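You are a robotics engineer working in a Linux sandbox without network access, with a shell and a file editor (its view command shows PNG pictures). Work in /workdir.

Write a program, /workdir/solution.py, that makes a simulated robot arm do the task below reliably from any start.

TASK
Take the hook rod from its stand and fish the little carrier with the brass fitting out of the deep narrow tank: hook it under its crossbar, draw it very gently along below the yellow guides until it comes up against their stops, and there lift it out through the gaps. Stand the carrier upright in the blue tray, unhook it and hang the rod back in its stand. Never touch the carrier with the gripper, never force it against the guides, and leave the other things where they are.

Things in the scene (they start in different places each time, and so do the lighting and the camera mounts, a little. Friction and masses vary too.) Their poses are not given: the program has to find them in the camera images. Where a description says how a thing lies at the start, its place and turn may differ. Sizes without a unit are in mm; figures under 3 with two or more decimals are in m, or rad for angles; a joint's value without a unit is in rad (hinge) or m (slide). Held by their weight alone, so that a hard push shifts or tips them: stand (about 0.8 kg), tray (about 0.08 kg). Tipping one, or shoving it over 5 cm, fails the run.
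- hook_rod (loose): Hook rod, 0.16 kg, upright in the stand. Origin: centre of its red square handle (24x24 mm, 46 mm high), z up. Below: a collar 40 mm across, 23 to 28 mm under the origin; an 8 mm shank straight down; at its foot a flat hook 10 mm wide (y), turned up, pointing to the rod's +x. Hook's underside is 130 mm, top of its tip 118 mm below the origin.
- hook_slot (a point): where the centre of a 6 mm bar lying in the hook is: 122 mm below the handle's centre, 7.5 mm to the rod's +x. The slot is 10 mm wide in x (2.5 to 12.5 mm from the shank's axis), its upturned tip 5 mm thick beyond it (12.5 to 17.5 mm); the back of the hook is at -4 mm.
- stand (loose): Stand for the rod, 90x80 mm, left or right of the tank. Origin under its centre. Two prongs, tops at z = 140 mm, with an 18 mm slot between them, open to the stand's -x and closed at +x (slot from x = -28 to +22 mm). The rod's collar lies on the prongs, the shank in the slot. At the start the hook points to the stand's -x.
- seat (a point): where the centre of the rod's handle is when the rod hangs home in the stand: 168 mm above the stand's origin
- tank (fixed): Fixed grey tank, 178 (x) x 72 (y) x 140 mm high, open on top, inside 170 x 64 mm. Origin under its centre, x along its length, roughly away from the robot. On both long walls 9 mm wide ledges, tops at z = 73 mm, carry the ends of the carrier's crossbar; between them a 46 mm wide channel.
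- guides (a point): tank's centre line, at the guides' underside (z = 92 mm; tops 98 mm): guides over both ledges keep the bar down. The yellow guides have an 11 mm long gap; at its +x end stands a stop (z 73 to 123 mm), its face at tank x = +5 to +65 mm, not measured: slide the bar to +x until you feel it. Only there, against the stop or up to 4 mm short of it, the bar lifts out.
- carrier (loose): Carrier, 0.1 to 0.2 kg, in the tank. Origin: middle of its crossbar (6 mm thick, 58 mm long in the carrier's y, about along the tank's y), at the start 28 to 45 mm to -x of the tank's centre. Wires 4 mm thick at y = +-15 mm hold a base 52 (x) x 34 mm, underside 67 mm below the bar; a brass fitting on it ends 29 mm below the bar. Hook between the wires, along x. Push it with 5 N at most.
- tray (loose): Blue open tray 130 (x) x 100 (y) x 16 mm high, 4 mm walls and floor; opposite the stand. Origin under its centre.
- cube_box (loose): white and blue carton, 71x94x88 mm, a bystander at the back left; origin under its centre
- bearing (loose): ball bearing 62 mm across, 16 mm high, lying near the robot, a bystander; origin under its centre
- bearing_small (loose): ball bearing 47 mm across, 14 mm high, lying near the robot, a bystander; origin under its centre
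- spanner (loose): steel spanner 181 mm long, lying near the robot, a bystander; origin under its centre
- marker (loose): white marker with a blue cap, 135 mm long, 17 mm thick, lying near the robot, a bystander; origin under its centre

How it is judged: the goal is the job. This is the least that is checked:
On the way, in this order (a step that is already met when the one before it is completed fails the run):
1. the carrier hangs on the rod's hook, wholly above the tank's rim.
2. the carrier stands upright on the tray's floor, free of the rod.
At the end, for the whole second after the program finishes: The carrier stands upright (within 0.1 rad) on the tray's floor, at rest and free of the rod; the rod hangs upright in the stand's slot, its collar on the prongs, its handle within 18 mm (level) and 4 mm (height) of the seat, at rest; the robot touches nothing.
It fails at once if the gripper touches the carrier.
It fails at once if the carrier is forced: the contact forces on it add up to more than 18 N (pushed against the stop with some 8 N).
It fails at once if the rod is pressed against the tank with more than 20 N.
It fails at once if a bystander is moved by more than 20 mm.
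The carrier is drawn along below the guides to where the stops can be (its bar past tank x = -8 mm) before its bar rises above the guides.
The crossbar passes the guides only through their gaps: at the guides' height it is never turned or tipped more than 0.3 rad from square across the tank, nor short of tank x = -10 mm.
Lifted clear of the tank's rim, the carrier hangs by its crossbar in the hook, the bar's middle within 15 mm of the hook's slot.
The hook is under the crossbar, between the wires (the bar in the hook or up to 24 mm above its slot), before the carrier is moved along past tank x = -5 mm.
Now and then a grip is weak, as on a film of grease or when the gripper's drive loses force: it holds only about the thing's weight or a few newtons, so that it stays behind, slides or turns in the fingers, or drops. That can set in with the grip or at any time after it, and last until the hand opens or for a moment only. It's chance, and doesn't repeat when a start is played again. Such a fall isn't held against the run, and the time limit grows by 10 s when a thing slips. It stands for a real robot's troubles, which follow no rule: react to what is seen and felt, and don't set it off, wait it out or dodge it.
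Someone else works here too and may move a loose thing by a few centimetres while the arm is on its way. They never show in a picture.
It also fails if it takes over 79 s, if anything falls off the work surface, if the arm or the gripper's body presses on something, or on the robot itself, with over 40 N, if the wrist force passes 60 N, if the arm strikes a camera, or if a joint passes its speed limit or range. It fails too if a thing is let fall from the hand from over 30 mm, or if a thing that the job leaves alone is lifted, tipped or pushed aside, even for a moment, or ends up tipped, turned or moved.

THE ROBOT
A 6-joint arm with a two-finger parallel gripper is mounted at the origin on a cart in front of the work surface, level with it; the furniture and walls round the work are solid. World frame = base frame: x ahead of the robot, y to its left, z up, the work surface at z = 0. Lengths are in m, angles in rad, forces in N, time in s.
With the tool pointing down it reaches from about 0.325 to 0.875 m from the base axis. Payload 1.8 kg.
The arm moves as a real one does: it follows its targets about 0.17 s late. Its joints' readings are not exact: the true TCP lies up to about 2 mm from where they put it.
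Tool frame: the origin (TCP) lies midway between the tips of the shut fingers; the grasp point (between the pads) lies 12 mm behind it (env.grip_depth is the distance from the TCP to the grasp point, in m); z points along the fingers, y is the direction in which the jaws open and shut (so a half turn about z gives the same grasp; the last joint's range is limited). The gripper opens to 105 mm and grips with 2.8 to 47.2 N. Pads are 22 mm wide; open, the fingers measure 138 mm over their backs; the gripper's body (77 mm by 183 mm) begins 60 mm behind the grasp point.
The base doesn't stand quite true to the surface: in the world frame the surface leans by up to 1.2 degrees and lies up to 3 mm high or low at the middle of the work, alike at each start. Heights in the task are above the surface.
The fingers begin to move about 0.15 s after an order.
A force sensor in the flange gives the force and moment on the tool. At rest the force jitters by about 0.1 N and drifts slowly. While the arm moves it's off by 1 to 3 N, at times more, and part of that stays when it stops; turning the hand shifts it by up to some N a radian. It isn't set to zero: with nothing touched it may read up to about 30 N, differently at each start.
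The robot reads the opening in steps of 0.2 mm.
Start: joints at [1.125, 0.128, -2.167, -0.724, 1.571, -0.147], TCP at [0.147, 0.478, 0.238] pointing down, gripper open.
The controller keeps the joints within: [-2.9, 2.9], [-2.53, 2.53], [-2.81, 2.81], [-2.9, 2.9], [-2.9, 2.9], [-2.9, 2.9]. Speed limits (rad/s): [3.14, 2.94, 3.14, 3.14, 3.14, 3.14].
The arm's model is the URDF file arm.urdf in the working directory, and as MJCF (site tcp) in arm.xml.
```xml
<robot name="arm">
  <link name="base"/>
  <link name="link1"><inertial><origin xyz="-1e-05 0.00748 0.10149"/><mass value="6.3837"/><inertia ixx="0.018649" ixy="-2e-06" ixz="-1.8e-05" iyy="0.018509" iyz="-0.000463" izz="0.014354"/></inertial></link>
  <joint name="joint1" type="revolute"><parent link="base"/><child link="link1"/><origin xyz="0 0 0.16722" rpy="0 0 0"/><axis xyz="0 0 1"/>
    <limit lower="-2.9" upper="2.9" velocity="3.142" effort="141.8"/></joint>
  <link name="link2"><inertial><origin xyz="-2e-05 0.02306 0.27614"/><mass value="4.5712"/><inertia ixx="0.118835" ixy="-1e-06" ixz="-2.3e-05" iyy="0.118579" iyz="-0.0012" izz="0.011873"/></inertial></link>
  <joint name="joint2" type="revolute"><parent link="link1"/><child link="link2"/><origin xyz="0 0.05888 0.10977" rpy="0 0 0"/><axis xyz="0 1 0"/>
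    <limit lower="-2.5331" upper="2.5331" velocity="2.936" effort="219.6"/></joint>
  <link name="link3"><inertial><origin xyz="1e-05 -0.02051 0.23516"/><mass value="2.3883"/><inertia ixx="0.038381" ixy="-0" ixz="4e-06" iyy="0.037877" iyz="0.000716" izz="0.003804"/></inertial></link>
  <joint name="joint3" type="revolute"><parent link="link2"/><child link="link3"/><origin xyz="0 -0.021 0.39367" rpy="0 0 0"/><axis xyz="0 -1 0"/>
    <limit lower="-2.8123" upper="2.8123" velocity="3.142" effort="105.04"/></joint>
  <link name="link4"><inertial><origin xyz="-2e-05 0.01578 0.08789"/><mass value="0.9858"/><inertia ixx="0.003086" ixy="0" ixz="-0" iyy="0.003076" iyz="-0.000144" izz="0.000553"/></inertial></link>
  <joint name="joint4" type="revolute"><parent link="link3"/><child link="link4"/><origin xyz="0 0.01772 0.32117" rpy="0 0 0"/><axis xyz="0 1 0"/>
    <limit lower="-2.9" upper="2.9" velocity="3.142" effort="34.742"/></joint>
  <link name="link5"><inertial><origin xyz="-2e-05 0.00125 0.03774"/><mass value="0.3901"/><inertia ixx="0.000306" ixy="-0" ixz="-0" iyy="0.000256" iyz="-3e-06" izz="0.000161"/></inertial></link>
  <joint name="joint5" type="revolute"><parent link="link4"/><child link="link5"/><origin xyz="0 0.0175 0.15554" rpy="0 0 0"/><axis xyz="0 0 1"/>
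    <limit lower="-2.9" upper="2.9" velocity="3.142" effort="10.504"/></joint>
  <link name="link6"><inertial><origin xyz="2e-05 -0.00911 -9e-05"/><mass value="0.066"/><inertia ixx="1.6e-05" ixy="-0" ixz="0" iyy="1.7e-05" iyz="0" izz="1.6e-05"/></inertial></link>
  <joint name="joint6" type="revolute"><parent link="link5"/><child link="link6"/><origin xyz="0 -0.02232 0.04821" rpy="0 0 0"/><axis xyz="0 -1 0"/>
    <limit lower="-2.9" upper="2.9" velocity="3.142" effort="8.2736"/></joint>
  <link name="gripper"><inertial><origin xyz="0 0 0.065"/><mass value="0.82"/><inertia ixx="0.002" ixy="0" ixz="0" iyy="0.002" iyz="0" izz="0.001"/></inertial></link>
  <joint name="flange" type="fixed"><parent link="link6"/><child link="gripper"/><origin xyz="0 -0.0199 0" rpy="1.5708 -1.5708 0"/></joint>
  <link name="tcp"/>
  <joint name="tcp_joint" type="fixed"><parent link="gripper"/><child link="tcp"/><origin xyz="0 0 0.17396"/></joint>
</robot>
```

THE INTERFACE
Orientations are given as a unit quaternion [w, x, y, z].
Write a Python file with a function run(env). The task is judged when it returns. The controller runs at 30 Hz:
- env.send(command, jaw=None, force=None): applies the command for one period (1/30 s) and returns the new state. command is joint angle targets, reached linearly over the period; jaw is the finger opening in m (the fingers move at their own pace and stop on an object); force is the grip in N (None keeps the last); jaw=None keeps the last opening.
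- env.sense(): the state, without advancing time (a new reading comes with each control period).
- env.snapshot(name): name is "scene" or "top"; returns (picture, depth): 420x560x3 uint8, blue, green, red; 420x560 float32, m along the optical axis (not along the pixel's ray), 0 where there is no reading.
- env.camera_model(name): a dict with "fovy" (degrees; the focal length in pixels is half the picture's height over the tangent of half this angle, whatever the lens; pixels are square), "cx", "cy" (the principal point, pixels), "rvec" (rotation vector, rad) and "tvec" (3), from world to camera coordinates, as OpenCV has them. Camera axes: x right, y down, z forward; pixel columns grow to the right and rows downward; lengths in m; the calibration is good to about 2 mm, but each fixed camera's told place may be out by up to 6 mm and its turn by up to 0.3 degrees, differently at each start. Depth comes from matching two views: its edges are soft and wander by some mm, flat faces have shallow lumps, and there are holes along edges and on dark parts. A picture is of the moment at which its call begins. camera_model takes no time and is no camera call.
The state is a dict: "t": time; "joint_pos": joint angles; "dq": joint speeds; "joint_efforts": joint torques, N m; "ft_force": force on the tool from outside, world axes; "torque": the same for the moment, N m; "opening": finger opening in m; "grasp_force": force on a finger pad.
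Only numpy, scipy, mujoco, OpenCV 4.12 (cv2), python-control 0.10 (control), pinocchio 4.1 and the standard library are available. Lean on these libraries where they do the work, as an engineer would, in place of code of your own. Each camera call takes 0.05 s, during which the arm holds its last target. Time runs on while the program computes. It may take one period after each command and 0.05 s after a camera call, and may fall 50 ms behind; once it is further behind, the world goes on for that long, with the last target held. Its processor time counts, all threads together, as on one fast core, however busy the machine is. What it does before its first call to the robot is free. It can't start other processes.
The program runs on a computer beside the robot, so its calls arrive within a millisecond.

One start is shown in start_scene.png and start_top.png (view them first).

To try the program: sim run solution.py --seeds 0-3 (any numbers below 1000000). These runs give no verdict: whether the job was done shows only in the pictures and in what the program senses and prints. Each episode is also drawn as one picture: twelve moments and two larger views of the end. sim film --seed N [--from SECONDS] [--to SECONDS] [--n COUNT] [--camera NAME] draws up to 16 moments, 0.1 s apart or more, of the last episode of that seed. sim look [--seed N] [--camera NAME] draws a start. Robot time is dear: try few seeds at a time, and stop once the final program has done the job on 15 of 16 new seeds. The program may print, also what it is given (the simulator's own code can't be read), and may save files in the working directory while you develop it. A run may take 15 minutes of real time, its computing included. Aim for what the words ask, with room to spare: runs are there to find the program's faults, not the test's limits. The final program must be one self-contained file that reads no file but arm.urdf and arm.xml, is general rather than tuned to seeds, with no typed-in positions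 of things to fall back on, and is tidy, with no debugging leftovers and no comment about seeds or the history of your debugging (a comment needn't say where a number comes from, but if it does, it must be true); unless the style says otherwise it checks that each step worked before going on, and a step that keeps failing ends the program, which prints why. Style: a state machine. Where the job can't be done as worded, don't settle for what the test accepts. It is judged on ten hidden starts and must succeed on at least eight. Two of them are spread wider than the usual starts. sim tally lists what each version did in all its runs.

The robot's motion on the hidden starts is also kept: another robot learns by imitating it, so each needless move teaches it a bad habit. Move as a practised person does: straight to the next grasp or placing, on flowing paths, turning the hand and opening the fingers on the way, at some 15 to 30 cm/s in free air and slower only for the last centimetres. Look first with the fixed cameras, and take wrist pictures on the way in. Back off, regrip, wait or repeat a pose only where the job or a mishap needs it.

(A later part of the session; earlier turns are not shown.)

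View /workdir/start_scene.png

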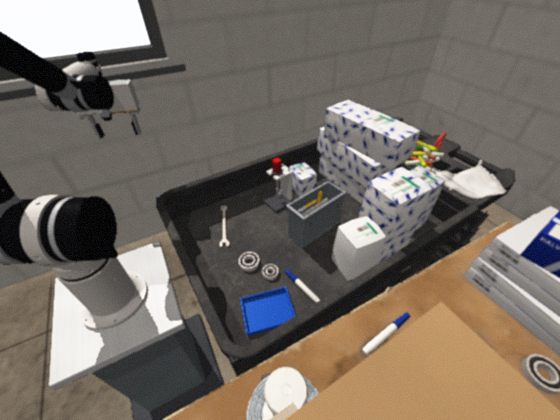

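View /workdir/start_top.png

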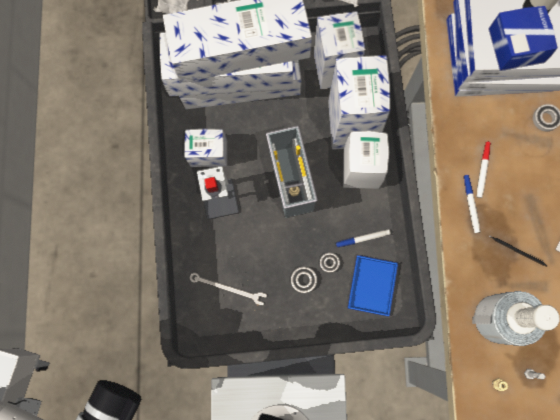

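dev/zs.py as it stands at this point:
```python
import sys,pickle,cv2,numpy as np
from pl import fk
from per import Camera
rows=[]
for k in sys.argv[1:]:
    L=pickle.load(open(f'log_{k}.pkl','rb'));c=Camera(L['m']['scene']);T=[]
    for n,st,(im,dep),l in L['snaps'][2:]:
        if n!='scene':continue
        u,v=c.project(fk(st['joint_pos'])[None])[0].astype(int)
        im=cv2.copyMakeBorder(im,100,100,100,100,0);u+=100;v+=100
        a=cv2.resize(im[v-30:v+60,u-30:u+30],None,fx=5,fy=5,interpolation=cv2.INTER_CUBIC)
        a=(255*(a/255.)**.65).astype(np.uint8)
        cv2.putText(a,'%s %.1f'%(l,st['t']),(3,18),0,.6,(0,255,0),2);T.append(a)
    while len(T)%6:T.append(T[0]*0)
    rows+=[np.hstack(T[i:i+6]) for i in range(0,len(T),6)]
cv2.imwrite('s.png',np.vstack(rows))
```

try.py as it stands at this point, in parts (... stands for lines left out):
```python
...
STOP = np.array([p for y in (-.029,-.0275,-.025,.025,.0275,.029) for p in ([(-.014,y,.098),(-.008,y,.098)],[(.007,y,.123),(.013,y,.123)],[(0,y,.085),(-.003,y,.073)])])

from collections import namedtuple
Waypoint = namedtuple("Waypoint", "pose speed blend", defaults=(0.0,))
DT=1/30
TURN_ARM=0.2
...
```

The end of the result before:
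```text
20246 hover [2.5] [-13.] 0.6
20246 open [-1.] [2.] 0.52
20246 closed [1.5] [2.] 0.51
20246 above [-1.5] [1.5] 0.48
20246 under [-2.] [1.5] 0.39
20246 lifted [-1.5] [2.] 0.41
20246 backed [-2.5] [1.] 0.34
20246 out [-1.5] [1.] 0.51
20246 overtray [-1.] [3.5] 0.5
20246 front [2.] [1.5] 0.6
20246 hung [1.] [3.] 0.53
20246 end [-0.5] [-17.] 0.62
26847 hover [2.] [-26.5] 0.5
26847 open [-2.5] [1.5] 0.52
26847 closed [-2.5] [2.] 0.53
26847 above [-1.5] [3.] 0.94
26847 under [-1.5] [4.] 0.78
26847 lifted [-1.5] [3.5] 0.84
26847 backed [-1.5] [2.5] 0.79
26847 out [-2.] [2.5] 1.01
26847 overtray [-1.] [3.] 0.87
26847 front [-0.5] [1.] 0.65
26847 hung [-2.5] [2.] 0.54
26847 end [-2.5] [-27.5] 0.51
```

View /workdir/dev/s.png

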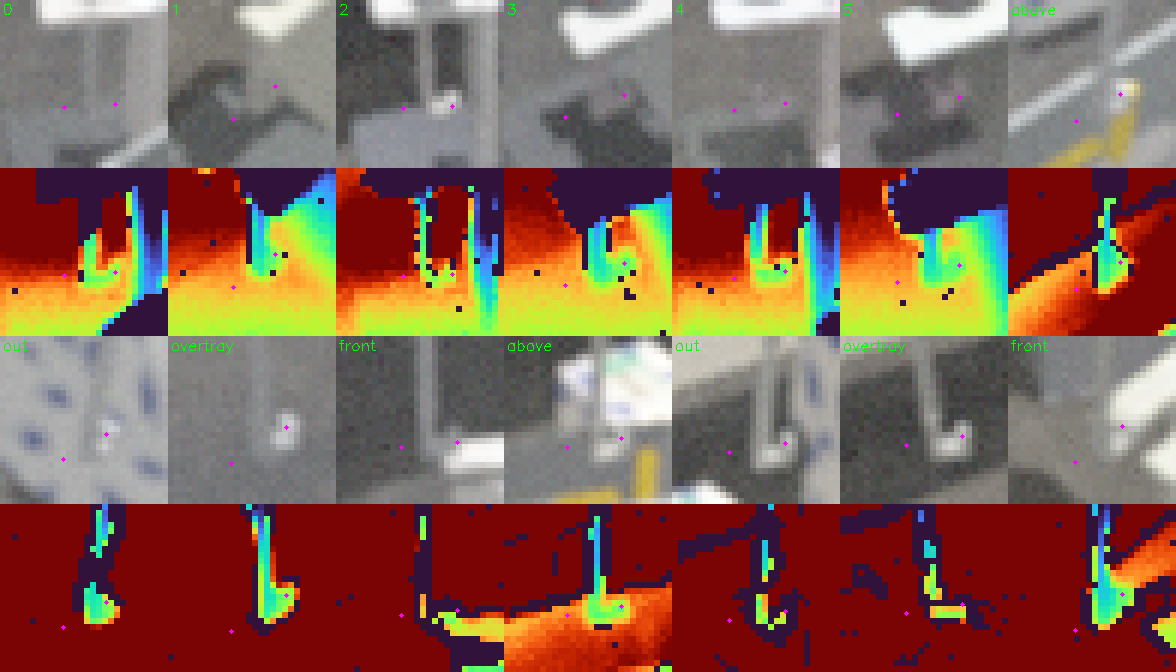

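```bash
cd /workdir; cat > solution.py <<'E'
"""Fish the carrier out of the tank with the hook rod, stand it in the tray and hang the rod back.

Everything is worked out in the surface frame: the world frame, tilted and raised onto the work
surface. A thing's pose is (x, y, yaw). The hand's pose is (x, y, z, yaw) of the TCP, pointing down,
with yaw the direction of the jaws, which shut along the hook so that the pads take the push.
"""
from collections import Counter, deque, namedtuple

import cv2
import mujoco
import numpy as np
from scipy.spatial.transform import Rotation

cv2.setNumThreads(1)

PERIOD = 1 / 30
REACH = (0.25, 0.88)        # things are looked for between these distances from the base
ACCELERATION = 0.7
TURN_LENGTH = 0.15          # a radian of yaw counts as this much path
FLANGE_TO_TCP = 0.174

HANDLE_WIDTH, HANDLE_HALF = 0.024, 0.023
SLOT_DROP, HOOK_DROP = 0.122, 0.130
PRONG_Z, RIM_Z, TRAY_RIM_Z = 0.140, 0.140, 0.016
TANK_END = 0.085

# Heights of the rod's origin.
SEAT_Z = 0.168
UNDER_BAR_Z = 0.054 + HOOK_DROP     # hook midway between the brass fitting and the bar
DRAW_Z = 0.0825 + SLOT_DROP         # bar midway between the ledges and the guides
ABOVE_GUIDES_Z = 0.104 + SLOT_DROP
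TRAVEL_Z = 0.315
CARRY_Z = 0.385
TOUCH_DOWN_Z = 0.071 + SLOT_DROP
UNHOOK_Z = 0.049 + HOOK_DROP

GRIP_DEPTH = 0.014          # the fingertips reach this far below the rod's origin
GRIP_FORCE = 40.0
JAW_OPEN = 0.060
BAR_AT_SHANK, BAR_AT_TIP = 0.007, 0.0095    # the bar's place in the hook, pushed and pulled
HOOK_CLEAR = 0.029          # shank to bar when the hook can pass the bar
STAND_CLEAR = 0.052         # seat to shank when the hook can pass the prongs
STOP_FORCE = 1.2

FAST, BRISK, SLOW, GENTLE, CREEP = 0.28, 0.16, 0.08, 0.04, 0.006


class Failure(Exception):
    """The job can't go on."""


def place(pose, x=0.0, y=0.0, z=0.0):
    """Where the point (x, y, z) of a thing with the given pose is."""
    c, s = np.cos(pose[2]), np.sin(pose[2])
    return np.stack(np.broadcast_arrays(pose[0] + c * x - s * y, pose[1] + s * x + c * y, z), -1)


def axis(yaw):
    return np.array([np.cos(yaw), np.sin(yaw), 0.0])


def along(pose, point):
    """The x of a point in a thing's own frame."""
    return float((point[:2] - pose[:2]) @ axis(pose[2])[:2])


def apart(a, b):
    return float(np.linalg.norm(a[:2] - b[:2]))


# ---------------------------------------------------------------- seeing

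class Camera:
    def __init__(self, model):
        focal = 210 / np.tan(np.radians(model["fovy"]) / 2)
        self.K = np.array([[focal, 0, model["cx"]], [0, focal, model["cy"]], [0, 0, 1]])
        self.R = Rotation.from_rotvec(np.ravel(model["rvec"])).as_matrix()
        self.t = np.ravel(model["tvec"]).astype(float)
        v, u = np.mgrid[:420, :560]
        pixels = np.stack([u, v, np.ones_like(u)], -1).astype(np.float32)
        self.rays = cv2.transform(pixels, np.linalg.inv(self.K))

    def rebase(self, R, t):
        """Change to coordinates p in which the old ones are R p + t."""
        self.R, self.t = self.R @ R, self.R @ t + self.t

    def project(self, points):
        flat = points.reshape(1, -1, 3).astype(np.float32)
        pixels = cv2.perspectiveTransform(flat, self.K @ np.c_[self.R, self.t])
        return pixels.reshape(*points.shape[:-1], 2)

    def cloud(self, depth):
        points = cv2.transform(self.rays * depth[..., None], np.c_[self.R.T, -self.R.T @ self.t])
        points[depth <= 0] = np.nan
        return points


class Picture:
    """One snapshot, with the feature images that the things are matched against."""

    def __init__(self, camera, colour, depth):
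        self.camera, self.depth = camera, depth
        self.b, self.g, self.r = cv2.split(colour.astype(np.float32))
        self.update_points()

    def update_points(self):
        self.points = self.camera.cloud(self.depth)
        self.height = np.nan_to_num(self.points[..., 2])

    def white(self):
        return np.log(cv2.min(cv2.min(self.b, self.g), self.r) + 20)

    def red(self):
        return (self.r - cv2.max(self.g, self.b)) / 100

    def blue(self):
        return 2 * (self.b - self.r) / (self.b + 20)

    def yellow(self):
        return 2 * (cv2.min(self.r, self.g) - self.b) / (self.r + 20)

    def between(self, low, high):
        """The pixels within the arm's reach and between two heights."""
        x, y, z = np.moveaxis(self.points, -1, 0)
        return (x > REACH[0]) & (x * x + y * y < REACH[1] ** 2) & (z > low) & (z < high)

    def centre_of(self, mask, name):
        """A rough pose from the pixels of a mask."""
        if mask.sum() < 8:
            raise Failure(f"the {name} is not in sight")
        return np.r_[np.median(self.points[mask], 0)[:2], 0.0]

    def below(self, feature, height):
        """A layer to match against, without what is hidden by anything above the height."""
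        holes = cv2.medianBlur((self.depth <= 0).astype(np.uint8), 5)
        hidden = cv2.dilate((self.height > height).astype(np.uint8) | holes, np.ones((5, 5), np.uint8))
        return self, np.where(hidden, np.float32(np.nan), feature)

    def sample(self, feature, points):
        return cv2.remap(feature, self.camera.project(points), None, cv2.INTER_LINEAR,
                         borderMode=cv2.BORDER_REPLICATE)


def edges(corners, z, inside, outside, spacing):
    """Probe pairs (on the thing, off it) along a path that runs anticlockwise round a thing."""
    pairs = []
    for a, b in zip(np.array(corners[:-1]), np.array(corners[1:])):
        length = np.linalg.norm(b - a)
        normal = np.array([b[1] - a[1], a[0] - b[0]]) / length
        for s in np.linspace(0.003, length - 0.003, max(2, round(length / spacing))):
            p = a + (b - a) * s / length
            pairs.append([[*(p - inside * normal), z], [*(p + outside * normal), z]])
    return np.array(pairs)


def rectangle(length, width):
    return np.array([(-1, -1), (1, -1), (1, 1), (-1, 1), (-1, -1)]) * (length / 2, width / 2)


RIM = rectangle(0.174, 0.068)
TANK_BULK = np.r_[edges(RIM, RIM_Z, 0.002, 0.02, 0.02), edges(RIM, RIM_Z, 0.002, -0.03, 0.02)]
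TANK_RIM = np.r_[edges(RIM, RIM_Z, 0, 0.0045, 0.008), edges(RIM, RIM_Z, 0, -0.004, 0.008)]
BAR = np.array([[(0, y, 0.078), (x, y, 0.078)]
                for y in np.linspace(-0.018, 0.018, 13) for x in (-0.006, 0.006)])
STOPS = np.array([pair for y in (-0.029, -0.027, -0.025, 0.025, 0.027, 0.029) for pair in (
    [(-0.014, y, 0.098), (-0.008, y, 0.098)],       # end of the guide
    [(0.0, y, 0.085), (-0.003, y, 0.073)],          # foot of the stop
    [(0.007, y, 0.123), (0.013, y, 0.123)])])       # back of its top
PLATE = edges([(-0.028, -0.009), (-0.028, -0.029), (0.042, -0.029), (0.042, 0.029),
               (-0.028, 0.029), (-0.028, 0.009)], PRONG_Z, 0.002, 0.002, 0.005)
EMPTY_PLATE = np.r_[PLATE, edges([(-0.028, 0.009), (0.022, 0.009), (0.022, -0.009), (-0.028, -0.009)],
                                 PRONG_Z, 0.002, 0.002, 0.005)]
HANDLE_TOP = edges(rectangle(HANDLE_WIDTH, HANDLE_WIDTH), SEAT_Z + HANDLE_HALF, 0.002, 0.002, 0.004)
HANDLE_SIDE = np.array(     # the edges that the fingers don't hide from the scene camera
    [[(0.009, -0.012, z), (0.015, -0.012, z)] for z in np.linspace(-0.018, 0.012, 8)]
    + [[(x, -0.012, -0.0195), (x, -0.012, -0.0265)] for x in np.linspace(-0.002, 0.009, 8)])
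TRAY = edges(rectangle(0.130, 0.100), TRAY_RIM_Z / 2, 0.007, 0.007, 0.012)


def contrast(layers, points):
    """How well each row of probe pairs fits the (picture, feature) layers."""
    values = [picture.sample(feature, points) for picture, feature in layers]
    return sum(np.nan_to_num(np.tanh(v[:, 0::2] - v[:, 1::2])).mean(1) for v in values)


def match(layers, pairs, guess, span=(0, 0, 0), step=(1, 1, 1), levels=1):
    """The best pose within a span (x, y, yaw) of the guess, coarse to fine, and its score."""
    pose, span, step = np.array(guess, float), np.array(span, float), np.array(step, float)
    probes = pairs.reshape(-1, 3).T.astype(np.float32)
    for _ in range(levels):
        grid = [np.arange(-n, n + 1) * d for n, d in zip(np.round(span / step), step)]
        dx, dy, turn = (a.ravel() for a in np.meshgrid(*grid))
        poses = place(pose, dx, dy, pose[2] + turn)
        score = contrast(layers, place(poses.T[..., None].astype(np.float32), *probes))
        pose, span, step = poses[score.argmax()], np.minimum(span, 1.5 * step), step / 2
    return pose, float(score.max())


def fit_surface(picture):
    """The work surface as z = a x + b y + c, and the middle of what is seen of it."""
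    points = picture.points[picture.between(-0.035, 0.035)][::5].astype(float)
    A = np.c_[points[:, :2], np.ones(len(points))]
    keep = np.ones(len(points), bool)
    for band in (0.015, 0.008, 0.005, 0.004, 0.004):
        plane = np.linalg.lstsq(A[keep], points[keep, 2], rcond=None)[0]
        keep = np.abs(points[:, 2] - A @ plane) < band
    return plane, points[keep, :2].mean(0)


def surface_frame(slope, height, middle):
    R = Rotation.from_rotvec([slope[1], -slope[0], 0]).as_matrix()
    return R, np.r_[middle, height] - R @ np.r_[middle, 0]


class Scene:
    """Where the things are. The cameras' errors are larger than the clearances, so both are tied to
    the surface and the tank, and the things are measured relative to each other."""

    def __init__(self, env):
        self.env = env
        self.cameras = {name: Camera(env.camera_model(name)) for name in ("top", "scene")}

    def picture(self, name):
        return Picture(self.cameras[name], *self.env.snapshot(name))

    def survey(self):
        """Find everything, and return the surface frame."""
        top, side = pictures = self.picture("top"), self.picture("scene")
        (top_plane, middle), (side_plane, _) = fit_surface(top), fit_surface(side)
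        heights = [plane @ np.r_[middle, 1] for plane in (top_plane, side_plane)]
        for picture, plane, height in zip(pictures, (top_plane, side_plane), heights):
            picture.camera.rebase(*surface_frame(plane, height, middle))
            picture.update_points()

        rough = top.centre_of((top.yellow() > 0.8) & top.between(0.03, RIM_Z), "tank")
        rough, _ = match([(top, 10 * cv2.blur(top.height, (3, 3)))], TANK_BULK, rough,
                         (0.064, 0.04, 0.9), (0.008, 0.008, 0.1), 2)
        (from_top, score), (from_side, _) = (
            match([(p, p.white())], TANK_RIM, rough, (0.018, 0.018, 0.1), (0.002, 0.002, 0.025), 3)
            for p in pictures)
        if score < 0.1:
            raise Failure("the tank's rim can't be made out")
        self.tank = np.r_[(from_top + from_side)[:2] / 2, from_top[2]]
        for picture, seen in zip(pictures, (from_top, from_side)):
            picture.camera.rebase(np.eye(3), np.r_[(seen - self.tank)[:2], 0])
            picture.update_points()

        stop, _ = match([(top, top.yellow())], STOPS, place(self.tank, 0.035, 0, self.tank[2]),
                        (0.036, 0, 0), (0.001, 1, 1), 2)
        self.stop_x = along(self.tank, stop)
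        if not self.find_bar(top):
            raise Failure("the carrier's crossbar is not in sight")
        self.find_rod(top, side)
        rough = top.centre_of((top.blue() > 0.9) & top.between(-0.01, 0.025), "tray")
        self.tray, _ = match([(top, top.blue())], TRAY, rough, (0.012, 0.012, 1.5), (0.006, 0.006, 0.15), 2)
        # The nearer camera has the better depth, and the surface lies close to z = 0.
        height = 0.2 * heights[0] + 0.55 * heights[1]
        return surface_frame((top_plane + side_plane) / 2, height, middle)

    def find_bar(self, top):
        bar, score = match([top.below(top.white(), RIM_Z + 0.03)], BAR, place(self.tank, 0, 0, self.tank[2]),
                           (0.066, 0, 0.15), (0.001, 1, 0.05), 2)
        if score > 0.22:
            self.bar_x = along(self.tank, bar)
        return score > 0.22

    def find_rod(self, top, side):
        """The rod hanging in the stand, the stand, and which way the hook points."""
        rough = top.centre_of((top.red() > 0.6) & top.between(0.16, 0.21), "rod's handle")
        handle, _ = match([(top, top.red())], HANDLE_TOP, rough, (0.012, 0.012, 0.75), (0.002, 0.002, 0.15), 3)
        self.stand, score = max((match([(top, top.white())], PLATE, handle + (0, 0, turn),
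                                       (0.01, 0.01, 0.2), (0.002, 0.002, 0.04), 3)
                                 for turn in (0, -np.copysign(np.pi / 2, handle[2]))), key=lambda m: m[1])
        if score < 0.25:
            raise Failure("the stand can't be made out")
        self.rod = np.r_[handle[:2], self.stand[2]]
        self.rod_from_side, _ = match([(side, side.red())], HANDLE_TOP, self.rod,
                                      (0.006, 0.006, 0), (0.001, 0.001, 1))
        self.hook_side = self.find_hook(side, self.rod, SEAT_Z)

    @staticmethod
    def find_hook(side, rod, z):
        """+1 if the hook points along the pose's x, -1 if against it, None if that can't be seen.
        Beside the shank's foot the camera looks through to the background only where there is no hook."""
        x, drop = (a.ravel() for a in np.meshgrid([0.010, 0.012, 0.014], [0.123, 0.125, 0.127]))
        points = np.stack([place(rod, sign * x, 0, z - drop) for sign in (1, -1)])
        u, v = np.moveaxis(np.round(side.camera.project(points)).astype(int), -1, 0)
        beyond = side.depth[v, u] - (points @ side.camera.R[2] + side.camera.t[2])
        ahead, behind = (beyond > 0.018).mean(1)
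        return int(np.sign(behind - ahead)) if abs(behind - ahead) > 0.4 else None

    @staticmethod
    def find_handle(side, rod, z):
        """How far the handle is seen along the pose's x and above z, or None if it isn't there."""
        dx, dz = (a.reshape(-1, 1) for a in np.meshgrid(np.arange(-0.014, 0.0141, 0.0005),
                                                        np.arange(-0.044, 0.0121, 0.0005)))
        x, y, h = HANDLE_SIDE.reshape(-1, 3).T
        score = contrast([(side, side.red())], place(rod, x + dx, y, z + h + dz))
        best = score.argmax()
        return np.r_[dx[best], dz[best]] if score[best] > 0.18 else None

    def rod_has_moved(self, side):
        red = (side.red() > 0.6) & side.between(SEAT_Z + 0.012, SEAT_Z + 0.035)
        rough = np.r_[side.centre_of(red, "rod's handle")[:2], self.rod[2]]
        seen, _ = match([(side, side.red())], HANDLE_TOP, rough, (0.016, 0.016, 0), (0.002, 0.002, 1), 2)
        shift = seen - self.rod_from_side
        if np.linalg.norm(shift) < 0.005:
            return False
        self.rod, self.stand, self.rod_from_side = self.rod + shift, self.stand + shift, seen
        return True

    def stand_has_moved(self, *pictures):
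        layers = [p.below(p.white(), PRONG_Z + 0.025) for p in pictures]
        _, before = match(layers, EMPTY_PLATE, self.stand, (0.003, 0.003, 0), (0.0015, 0.0015, 1))
        seen, score = match(layers, EMPTY_PLATE, self.stand, (0.06, 0.06, 0.2), (0.004, 0.004, 0.2), 4)
        print('stand', seen - self.stand, score, before)
        if score < before + 0.1 or apart(seen, self.stand) < 0.004:
            return False
        self.stand = seen
        return True

    def tray_has_moved(self, *pictures):
        layers = [p.below(p.blue(), TRAY_RIM_Z + 0.02) for p in pictures]
        _, before = match(layers, TRAY, self.tray)
        seen, score = match(layers, TRAY, self.tray, (0.072, 0.072, 0.3), (0.008, 0.008, 0.15), 2)
        print('tray', seen - self.tray, score, before)
        if score < before + 0.06 or apart(seen, self.tray) < 0.008:
            return False
        self.tray = seen
        return True


# ---------------------------------------------------------------- moving

Waypoint = namedtuple("Waypoint", "pose speed blend", defaults=(0.0,))
SCALE = np.array([1, 1, 1, TURN_LENGTH])


def plan(start, velocity, waypoints):
    """Times, poses and distances to go along a path with rounded corners that ends at rest."""
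    corners = [w._replace(pose=w.pose * SCALE) for w in waypoints]
    points, limits = [start * SCALE], [np.linalg.norm(velocity * SCALE)]
    if limits[0] > 0.01:
        run_on = min(limits[0] ** 2 / (2 * ACCELERATION), np.linalg.norm(corners[0].pose - points[0]) / 2)
        corners.insert(0, Waypoint(points[0] + run_on * velocity * SCALE / limits[0], limits[0], run_on))

    def add_curve(control, end, speeds):
        begin = points[-1]
        length = np.linalg.norm(control - begin) + np.linalg.norm(end - control)
        if length > 1e-5:
            s = np.linspace(0, 1, max(3, int(length / 0.001)))[1:, None]
            points.extend((1 - s) ** 2 * begin + 2 * s * (1 - s) * control + s ** 2 * end)
            limits.extend(np.interp(s[:, 0], (0, 1), speeds))

    def towards(a, b, distance, share=1.0):
        return a + (b - a) * min(share, distance / (np.linalg.norm(b - a) + 1e-9))

    for corner, onward in zip(corners, corners[1:] + corners[-1:]):
        enter = towards(corner.pose, points[-1], corner.blend)
        add_curve((points[-1] + enter) / 2, enter, (corner.speed, corner.speed))
        leave = towards(corner.pose, onward.pose, corner.blend, 0.6 if onward.blend else 1.0)
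        add_curve(corner.pose, leave, (corner.speed, onward.speed))

    points, speed = np.array(points), np.array(limits)
    steps = np.diff(points, axis=0)
    ds = np.linalg.norm(steps, axis=1) + 1e-9
    bend = np.linalg.norm(np.diff(steps / ds[:, None], axis=0), axis=1) / ds[1:]
    speed[1:-1] = np.minimum(speed[1:-1], np.sqrt(ACCELERATION / (bend + 1e-6)))
    speed[-1] = 0
    travelled = np.r_[0, np.cumsum(ds)]
    gain = 2 * ACCELERATION * travelled
    squared = np.minimum.accumulate(speed ** 2 - gain) + gain
    squared = np.minimum.accumulate((squared + gain)[::-1])[::-1] - gain
    speed = np.sqrt(np.maximum(squared, 1e-8))
    times = np.r_[0, np.cumsum(2 * ds / (speed[1:] + speed[:-1]))]
    return times, points / SCALE, travelled[-1] - travelled


class Arm:
    def __init__(self, env):
        self.env = env
        self.model = mujoco.MjModel.from_xml_path("arm.xml")
        self.data = mujoco.MjData(self.model)
        self.state = env.sense()
        self.joints = np.array(self.state["joint_pos"])
        self.jaw = None
        self.loads = deque(maxlen=60)

    def set_frame(self, R, t):
        self.R, self.t = R, t
        self.target, self.velocity = self.pose_at(self.joints), np.zeros(4)

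    def forward(self, joints):
        self.data.qpos[:] = joints
        mujoco.mj_kinematics(self.model, self.data)
        return self.data.site_xpos[0].copy(), self.data.site_xmat[0].reshape(3, 3).copy()

    def pose_at(self, joints):
        p, R = self.forward(joints)
        jaws = self.R.T @ R[:, 1]
        return np.r_[self.R.T @ (p - self.t), np.arctan2(jaws[1], jaws[0])]

    @property
    def pose(self):
        return self.pose_at(self.env.sense()["joint_pos"])

    def inverse(self, pose):
        c, s = np.cos(pose[3]), np.sin(pose[3])
        goal_p, goal_R = self.R @ pose[:3] + self.t, self.R @ [[-s, c, 0], [c, s, 0], [0, 0, -1]]
        joints, J = self.joints.copy(), np.zeros((6, 6))
        for _ in range(3):
            p, R = self.forward(joints)
            mujoco.mj_comPos(self.model, self.data)
            mujoco.mj_jacSite(self.model, self.data, J[:3], J[3:], 0)
            error = np.r_[goal_p - p, Rotation.from_matrix(goal_R @ R.T).as_rotvec()]
            joints += np.linalg.solve(J.T @ J + 1e-5 * np.eye(6), J.T @ error)
        limits = self.model.jnt_range
        if np.linalg.norm(error) > 0.002 or np.any((joints < limits[:, 0]) | (joints > limits[:, 1])):
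            raise Failure("the way leads out of the arm's reach")
        return joints

    def step(self, pose):
        self.target, self.velocity = pose, (pose - self.target) / PERIOD
        self.joints = self.inverse(pose)
        self.state = self.env.send(self.joints, jaw=self.jaw, force=GRIP_FORCE)
        # The moment is far steadier than the force, so it gives the level forces on the hook.
        moment, force = self.R.T @ self.state["torque"], self.R.T @ self.state["ft_force"]
        lever = FLANGE_TO_TCP + SLOT_DROP - GRIP_DEPTH
        self.loads.append(np.array([-moment[1] / lever, moment[0] / lever, force[2]]))

    def load(self, periods=2):
        """The force on the hook (not zeroed), averaged over the last periods."""
        return np.mean(list(self.loads)[-periods:], axis=0)

    def wait(self, seconds, until=None):
        for _ in range(round(seconds / PERIOD)):
            self.step(self.target)
            if until and until():
                return True
        return False

    def follow(self, *waypoints, hand_over=0.0, until=None):
        """Move along the waypoints. With hand_over, return that far before the end, still moving, for
        the next path to flow on from there. Return False, halted, as soon as until() is true."""
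        times, poses, to_go = plan(self.target, self.velocity, waypoints)
        for t in np.arange(PERIOD, times[-1] + PERIOD, PERIOD):
            self.step(np.array([np.interp(t, times, column) for column in poses.T]))
            if until and until():
                self.halt()
                return False
            if np.interp(t, times, to_go) < hand_over:
                return True
        self.velocity = np.zeros(4)
        return True

    def halt(self):
        """Stop where the arm is, which lags behind its target."""
        self.step(self.pose)
        self.velocity = np.zeros(4)


# ---------------------------------------------------------------- the job

class Job:
    """The state machine: each state is a method that returns the next one."""

    def __init__(self, env):
        self.env = env
        self.scene, self.arm = Scene(env), Arm(env)
        self.hang = GRIP_DEPTH      # the rod's origin above the TCP
        self.tries = Counter()

    def at(self, thing, x, z):
        """The hand's pose that holds the rod's origin at (x, 0, z) of a thing, turned like it."""
        return np.r_[place(thing, x, 0, z - self.hang), thing[2]]

    def retry(self, problem, state, limit=3):
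        self.tries[problem] += 1
        if self.tries[problem] > limit:
            raise Failure(problem)
        print(f"{self.arm.state['t']:.1f} s: {problem}")
        return state

    def pushed(self, newtons):
        """A test for a force on the hook, beyond what acts on it now."""
        zero = self.arm.load(8)
        return lambda: np.linalg.norm(self.arm.load() - zero) > newtons

    def see_handle(self):
        hand = self.arm.pose
        side = self.scene.picture("scene")
        seen = self.scene.find_handle(side, hand[[0, 1, 3]], hand[2] + self.hang)
        print('%.1f handle' % self.arm.state['t'], seen if seen is None else seen - self.handle_zero, self.scene.find_hook(side, hand[[0, 1, 3]], hand[2] + self.hang))
        return None if seen is None else seen - self.handle_zero

    def look(self):
        self.arm.set_frame(*self.scene.survey())
        s = self.scene
        print(s.tank, s.stand, s.rod, s.tray, s.bar_x, s.stop_x, s.hook_side)
        return self.reach

    def reach(self):
        arm, scene = self.arm, self.scene
        arm.jaw = JAW_OPEN
        arm.follow(Waypoint(self.at(scene.rod, 0, 0.275), FAST, 0.055),
                   Waypoint(self.at(scene.rod, 0, 0.212), BRISK), hand_over=0.012)
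        side = scene.picture("scene")
        if scene.rod_has_moved(side):
            return self.retry("the rod was moved", self.reach)
        self.handle_zero = scene.find_handle(side, scene.rod, SEAT_Z)
        arm.follow(Waypoint(self.at(scene.rod, 0, SEAT_Z), SLOW), until=self.pushed(8))
        return self.grip

    def grip(self):
        arm = self.arm
        arm.jaw = 0.0
        arm.wait(1.2, until=lambda: arm.state["grasp_force"] > GRIP_FORCE / 2)
        seen = self.see_handle()
        if seen is None or abs(arm.state["opening"] - HANDLE_WIDTH) > 0.003:
            raise Failure("no grip")
        # The jaws have centred the handle, so how far it moved is the cameras' error along them.
        arm.set_frame(arm.R, arm.t - arm.R @ axis(self.scene.rod[2]) * seen[0])
        self.seat = np.r_[arm.target[[0, 1, 3]]]
        return self.take_rod

    def take_rod(self):
        arm = self.arm
        arm.follow(Waypoint(self.at(self.seat, 0, SEAT_Z + 0.012), SLOW, 0.01),
                   Waypoint(self.at(self.seat, -STAND_CLEAR, 0.245), BRISK), hand_over=0.065)
        self.see_handle()
        arm.follow(Waypoint(self.at(self.seat, -STAND_CLEAR, 0.245), FAST, 0.02),
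                   Waypoint(self.at(self.seat, -STAND_CLEAR, TRAVEL_Z), FAST), hand_over=0.045)
        self.here = self.at(self.seat, -STAND_CLEAR, TRAVEL_Z)
        return self.hook

    def hook(self):
        arm, scene = self.arm, self.scene
        tank, bar = scene.tank, scene.bar_x
        self.side = sign = scene.hook_side or 1
        entry = max(bar - sign * HOOK_CLEAR, (bar - 0.0205 - TANK_END + 0.004) / 2)
        arm.follow(Waypoint(self.here, FAST, 0.04), Waypoint(self.at(tank, entry, TRAVEL_Z), FAST, 0.035),
                   Waypoint(self.at(tank, entry, 0.278), BRISK), hand_over=0.004)
        self.see_handle()
        under = bar - sign * (BAR_AT_SHANK - 0.0005)
        if not arm.follow(Waypoint(self.at(tank, entry, UNDER_BAR_Z + 0.03), BRISK),
                          Waypoint(self.at(tank, entry, UNDER_BAR_Z), SLOW, 0.005),
                          Waypoint(self.at(tank, under, UNDER_BAR_Z), GENTLE), until=self.pushed(5)):
            raise Failure("blocked")
        self.unloaded = arm.load(15)
        arm.follow(Waypoint(self.at(tank, under, DRAW_Z), GENTLE), hand_over=0.004)
        self.here = self.at(tank, under, DRAW_Z)
        return self.draw

    def draw(self):
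        arm, scene = self.arm, self.scene
        tank = scene.tank
        contact = scene.stop_x - 0.003 + (-BAR_AT_SHANK if self.side > 0 else BAR_AT_TIP)
        contact += 0.003
        arm.follow(Waypoint(self.here, GENTLE, 0.004), Waypoint(self.at(tank, contact - 0.008, DRAW_Z), GENTLE),
                   hand_over=0.002, until=self.pushed(4))
        print('weight', arm.load(20) - self.unloaded)
        zero = arm.load(15)
        self.see_handle()
        felt = not arm.follow(Waypoint(self.at(tank, contact + 0.012, DRAW_Z), CREEP),
                              until=lambda: (zero - arm.load()) @ axis(tank[2]) > STOP_FORCE)
        self.free_x = along(tank, arm.target) - 0.002
        print('felt', felt, self.free_x + 0.002 - scene.stop_x)
        if not felt:
            raise Failure("no stop")
        return self.lift_out

    def lift_out(self):
        arm, scene = self.arm, self.scene
        tank, x = scene.tank, self.free_x
        if not arm.follow(Waypoint(self.at(tank, x, DRAW_Z), GENTLE, 0.001),
                          Waypoint(self.at(tank, x, ABOVE_GUIDES_Z), 0.025),
                          Waypoint(self.at(tank, x, CARRY_Z), BRISK), hand_over=0.06, until=self.pushed(5)):
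            raise Failure("caught")
        self.see_handle()
        self.here = self.at(tank, x, CARRY_Z)
        return self.set_down

    def set_down(self):
        arm, scene = self.arm, self.scene
        spot = np.r_[scene.tray[:2], scene.tank[2]]
        x = -self.side * BAR_AT_SHANK
        arm.follow(Waypoint(self.here, BRISK, 0.05), Waypoint(self.at(spot, x, CARRY_Z), FAST, 0.08),
                   Waypoint(self.at(spot, x, 0.24), FAST), hand_over=0.01)
        self.see_handle()
        top = scene.picture("top")
        scene.tray_has_moved(scene.picture("scene"), top)
        scene.stand_has_moved(top)
        arm.follow(Waypoint(self.at(spot, x, TOUCH_DOWN_Z + 0.008), BRISK),
                   Waypoint(self.at(spot, x, UNHOOK_Z), GENTLE, 0.004),
                   Waypoint(self.at(spot, -self.side * HOOK_CLEAR * 1.15, UNHOOK_Z), SLOW, 0.005),
                   Waypoint(self.at(spot, -self.side * HOOK_CLEAR * 1.15, TRAVEL_Z), FAST), hand_over=0.05)
        self.here = self.at(spot, -self.side * HOOK_CLEAR * 1.15, TRAVEL_Z)
        return self.hang_up

    def hang_up(self):
        arm, scene = self.arm, self.scene
        seat = self.seat
        arm.follow(Waypoint(self.here, FAST, 0.04), Waypoint(self.at(seat, -STAND_CLEAR, TRAVEL_Z), FAST, 0.035),
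                   Waypoint(self.at(seat, -STAND_CLEAR, 0.245), BRISK), hand_over=0.02)
        self.see_handle()
        scene.stand_has_moved(scene.picture("scene"))
        arm.follow(Waypoint(self.at(seat, -STAND_CLEAR, 0.245), BRISK, 0.02),
                   Waypoint(self.at(seat, 0, SEAT_Z + 0.012), 0.12, 0.008), Waypoint(self.at(seat, 0, SEAT_Z), GENTLE))
        arm.wait(0.1)
        arm.jaw = JAW_OPEN
        arm.wait(0.3)
        arm.follow(Waypoint(self.at(seat, 0, 0.235), BRISK))
        arm.wait(0.2)
        scene.picture("scene"); scene.picture("top")
        return None


def run(env):
    state = Job(env).look
    try:
        while state:
            state = state()
    except Failure as failure:
        print(f"Stopped in state {state.__name__}: {failure}.")
E
cat >> dev/wrap.py <<'E'
np.set_printoptions(precision=4,suppress=True)
def _tag(n):
    f=getattr(Job,n)
    def g(self,*a):
        self.env.note(n, dict(R=self.arm.R,t=self.arm.t,hang=self.hang,cams={k:(c.R,c.t) for k,c in self.scene.cameras.items()},**{k:v for k,v in vars(self.scene).items() if k not in('env','cameras')}) if hasattr(self.arm,'R') else None)
        return f(self,*a)
    g.__name__=n; setattr(Job,n,g)
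for _n in 'look reach grip take_rod hook draw lift_out set_down hang_up to_tank feel carry unhook to_stand release back_out reseat recover'.split():
    if hasattr(Job,_n): _tag(_n)
E
cat > dev/go.sh <<'E'
cd /workdir; cat solution.py $2 dev/wrap.py > try.py; sim run try.py --seeds $1
E
sh dev/go.sh 0-1; cd dev; python pl.py 20246 26847; python zs.py 20246 26847
```

View /workdir/dev/t.png

View /workdir/dev/s.png

```text
seed 0: ran (22.7 s, 0.15 s of it while the program computed)
  peaks (forces smoothed over 0.04 s; joint_speed as a share of its limit): {'wrist_N': 4.83, 'joint_speed': 0.39}
  printed:
    [ 0.6226 -0.0935  0.2125] [ 0.5883  0.0534 -0.3425] [ 0.5907  0.0527 -0.3425] [ 0.4232 -0.176   0.15  ] -0.043000000000000024 0.03799999999999991 1
    4.0 handle [ 0.001  -0.0005] 1
    4.4 handle [ 0.001  -0.0005] 1
    6.2 handle [-0.002  -0.0005] 1
    weight [-0.0919 -0.0678 -1.6707]
    10.1 handle [-0.0015  0.    ] None
    felt True -0.007952613158075043
    13.1 handle [-0.0015 -0.001 ] 1
    15.0 handle [-0.0015  0.0015] 1
    tray [ 0.     0.    -0.075] 0.8785547018051147 0.8670204877853394
    stand [-0.0005  0.0002 -0.025 ] 0.41775238513946533 0.4132634401321411
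    18.7 handle [ 0.002  -0.0005] None
    stand [ 0.0012 -0.0026 -0.025 ] 0.11123478412628174 0.10937488079071045
    log 20246
seed 1: ran (22.84 s, 0.06 s of it while the program computed)
  peaks (forces smoothed over 0.04 s; joint_speed as a share of its limit): {'wrist_N': 4.6, 'joint_speed': 0.38}
  printed:
    [ 0.6204  0.0611 -0.2188] [ 0.5239 -0.1048  0.32  ] [ 0.5191 -0.1047  0.32  ] [ 0.4378  0.123  -0.075 ] -0.03950062486980245 0.030500000000000048 1
    4.2 handle [ 0.001  -0.0015] 1
    4.6 handle [ 0.001 -0.001] 1
    6.6 handle [ 0.002  -0.0005] 1
    weight [-0.0215 -0.0066 -1.7794]
    10.1 handle [0.001 0.   ] None
    felt True -0.006607304304785726
    13.5 handle [ 0.0015 -0.0005] 1
    15.3 handle [ 0.0015 -0.0005] 1
    tray [-0.0003 -0.004   0.    ] 1.0943032503128052 1.0352020263671875
    stand [-0.0003 -0.0006 -0.025 ] 0.26850712299346924 0.26425033807754517
    18.9 handle [ 0.0035 -0.0005] 1
    stand [0.0013 0.0009 0.025 ] 0.2655254900455475 0.2605739235877991
    log 26847
seed 0 drawn, picture: /workdir/pics/film_10_0.png
seed 1 drawn, picture: /workdir/pics/film_10_1.png
2 run
```

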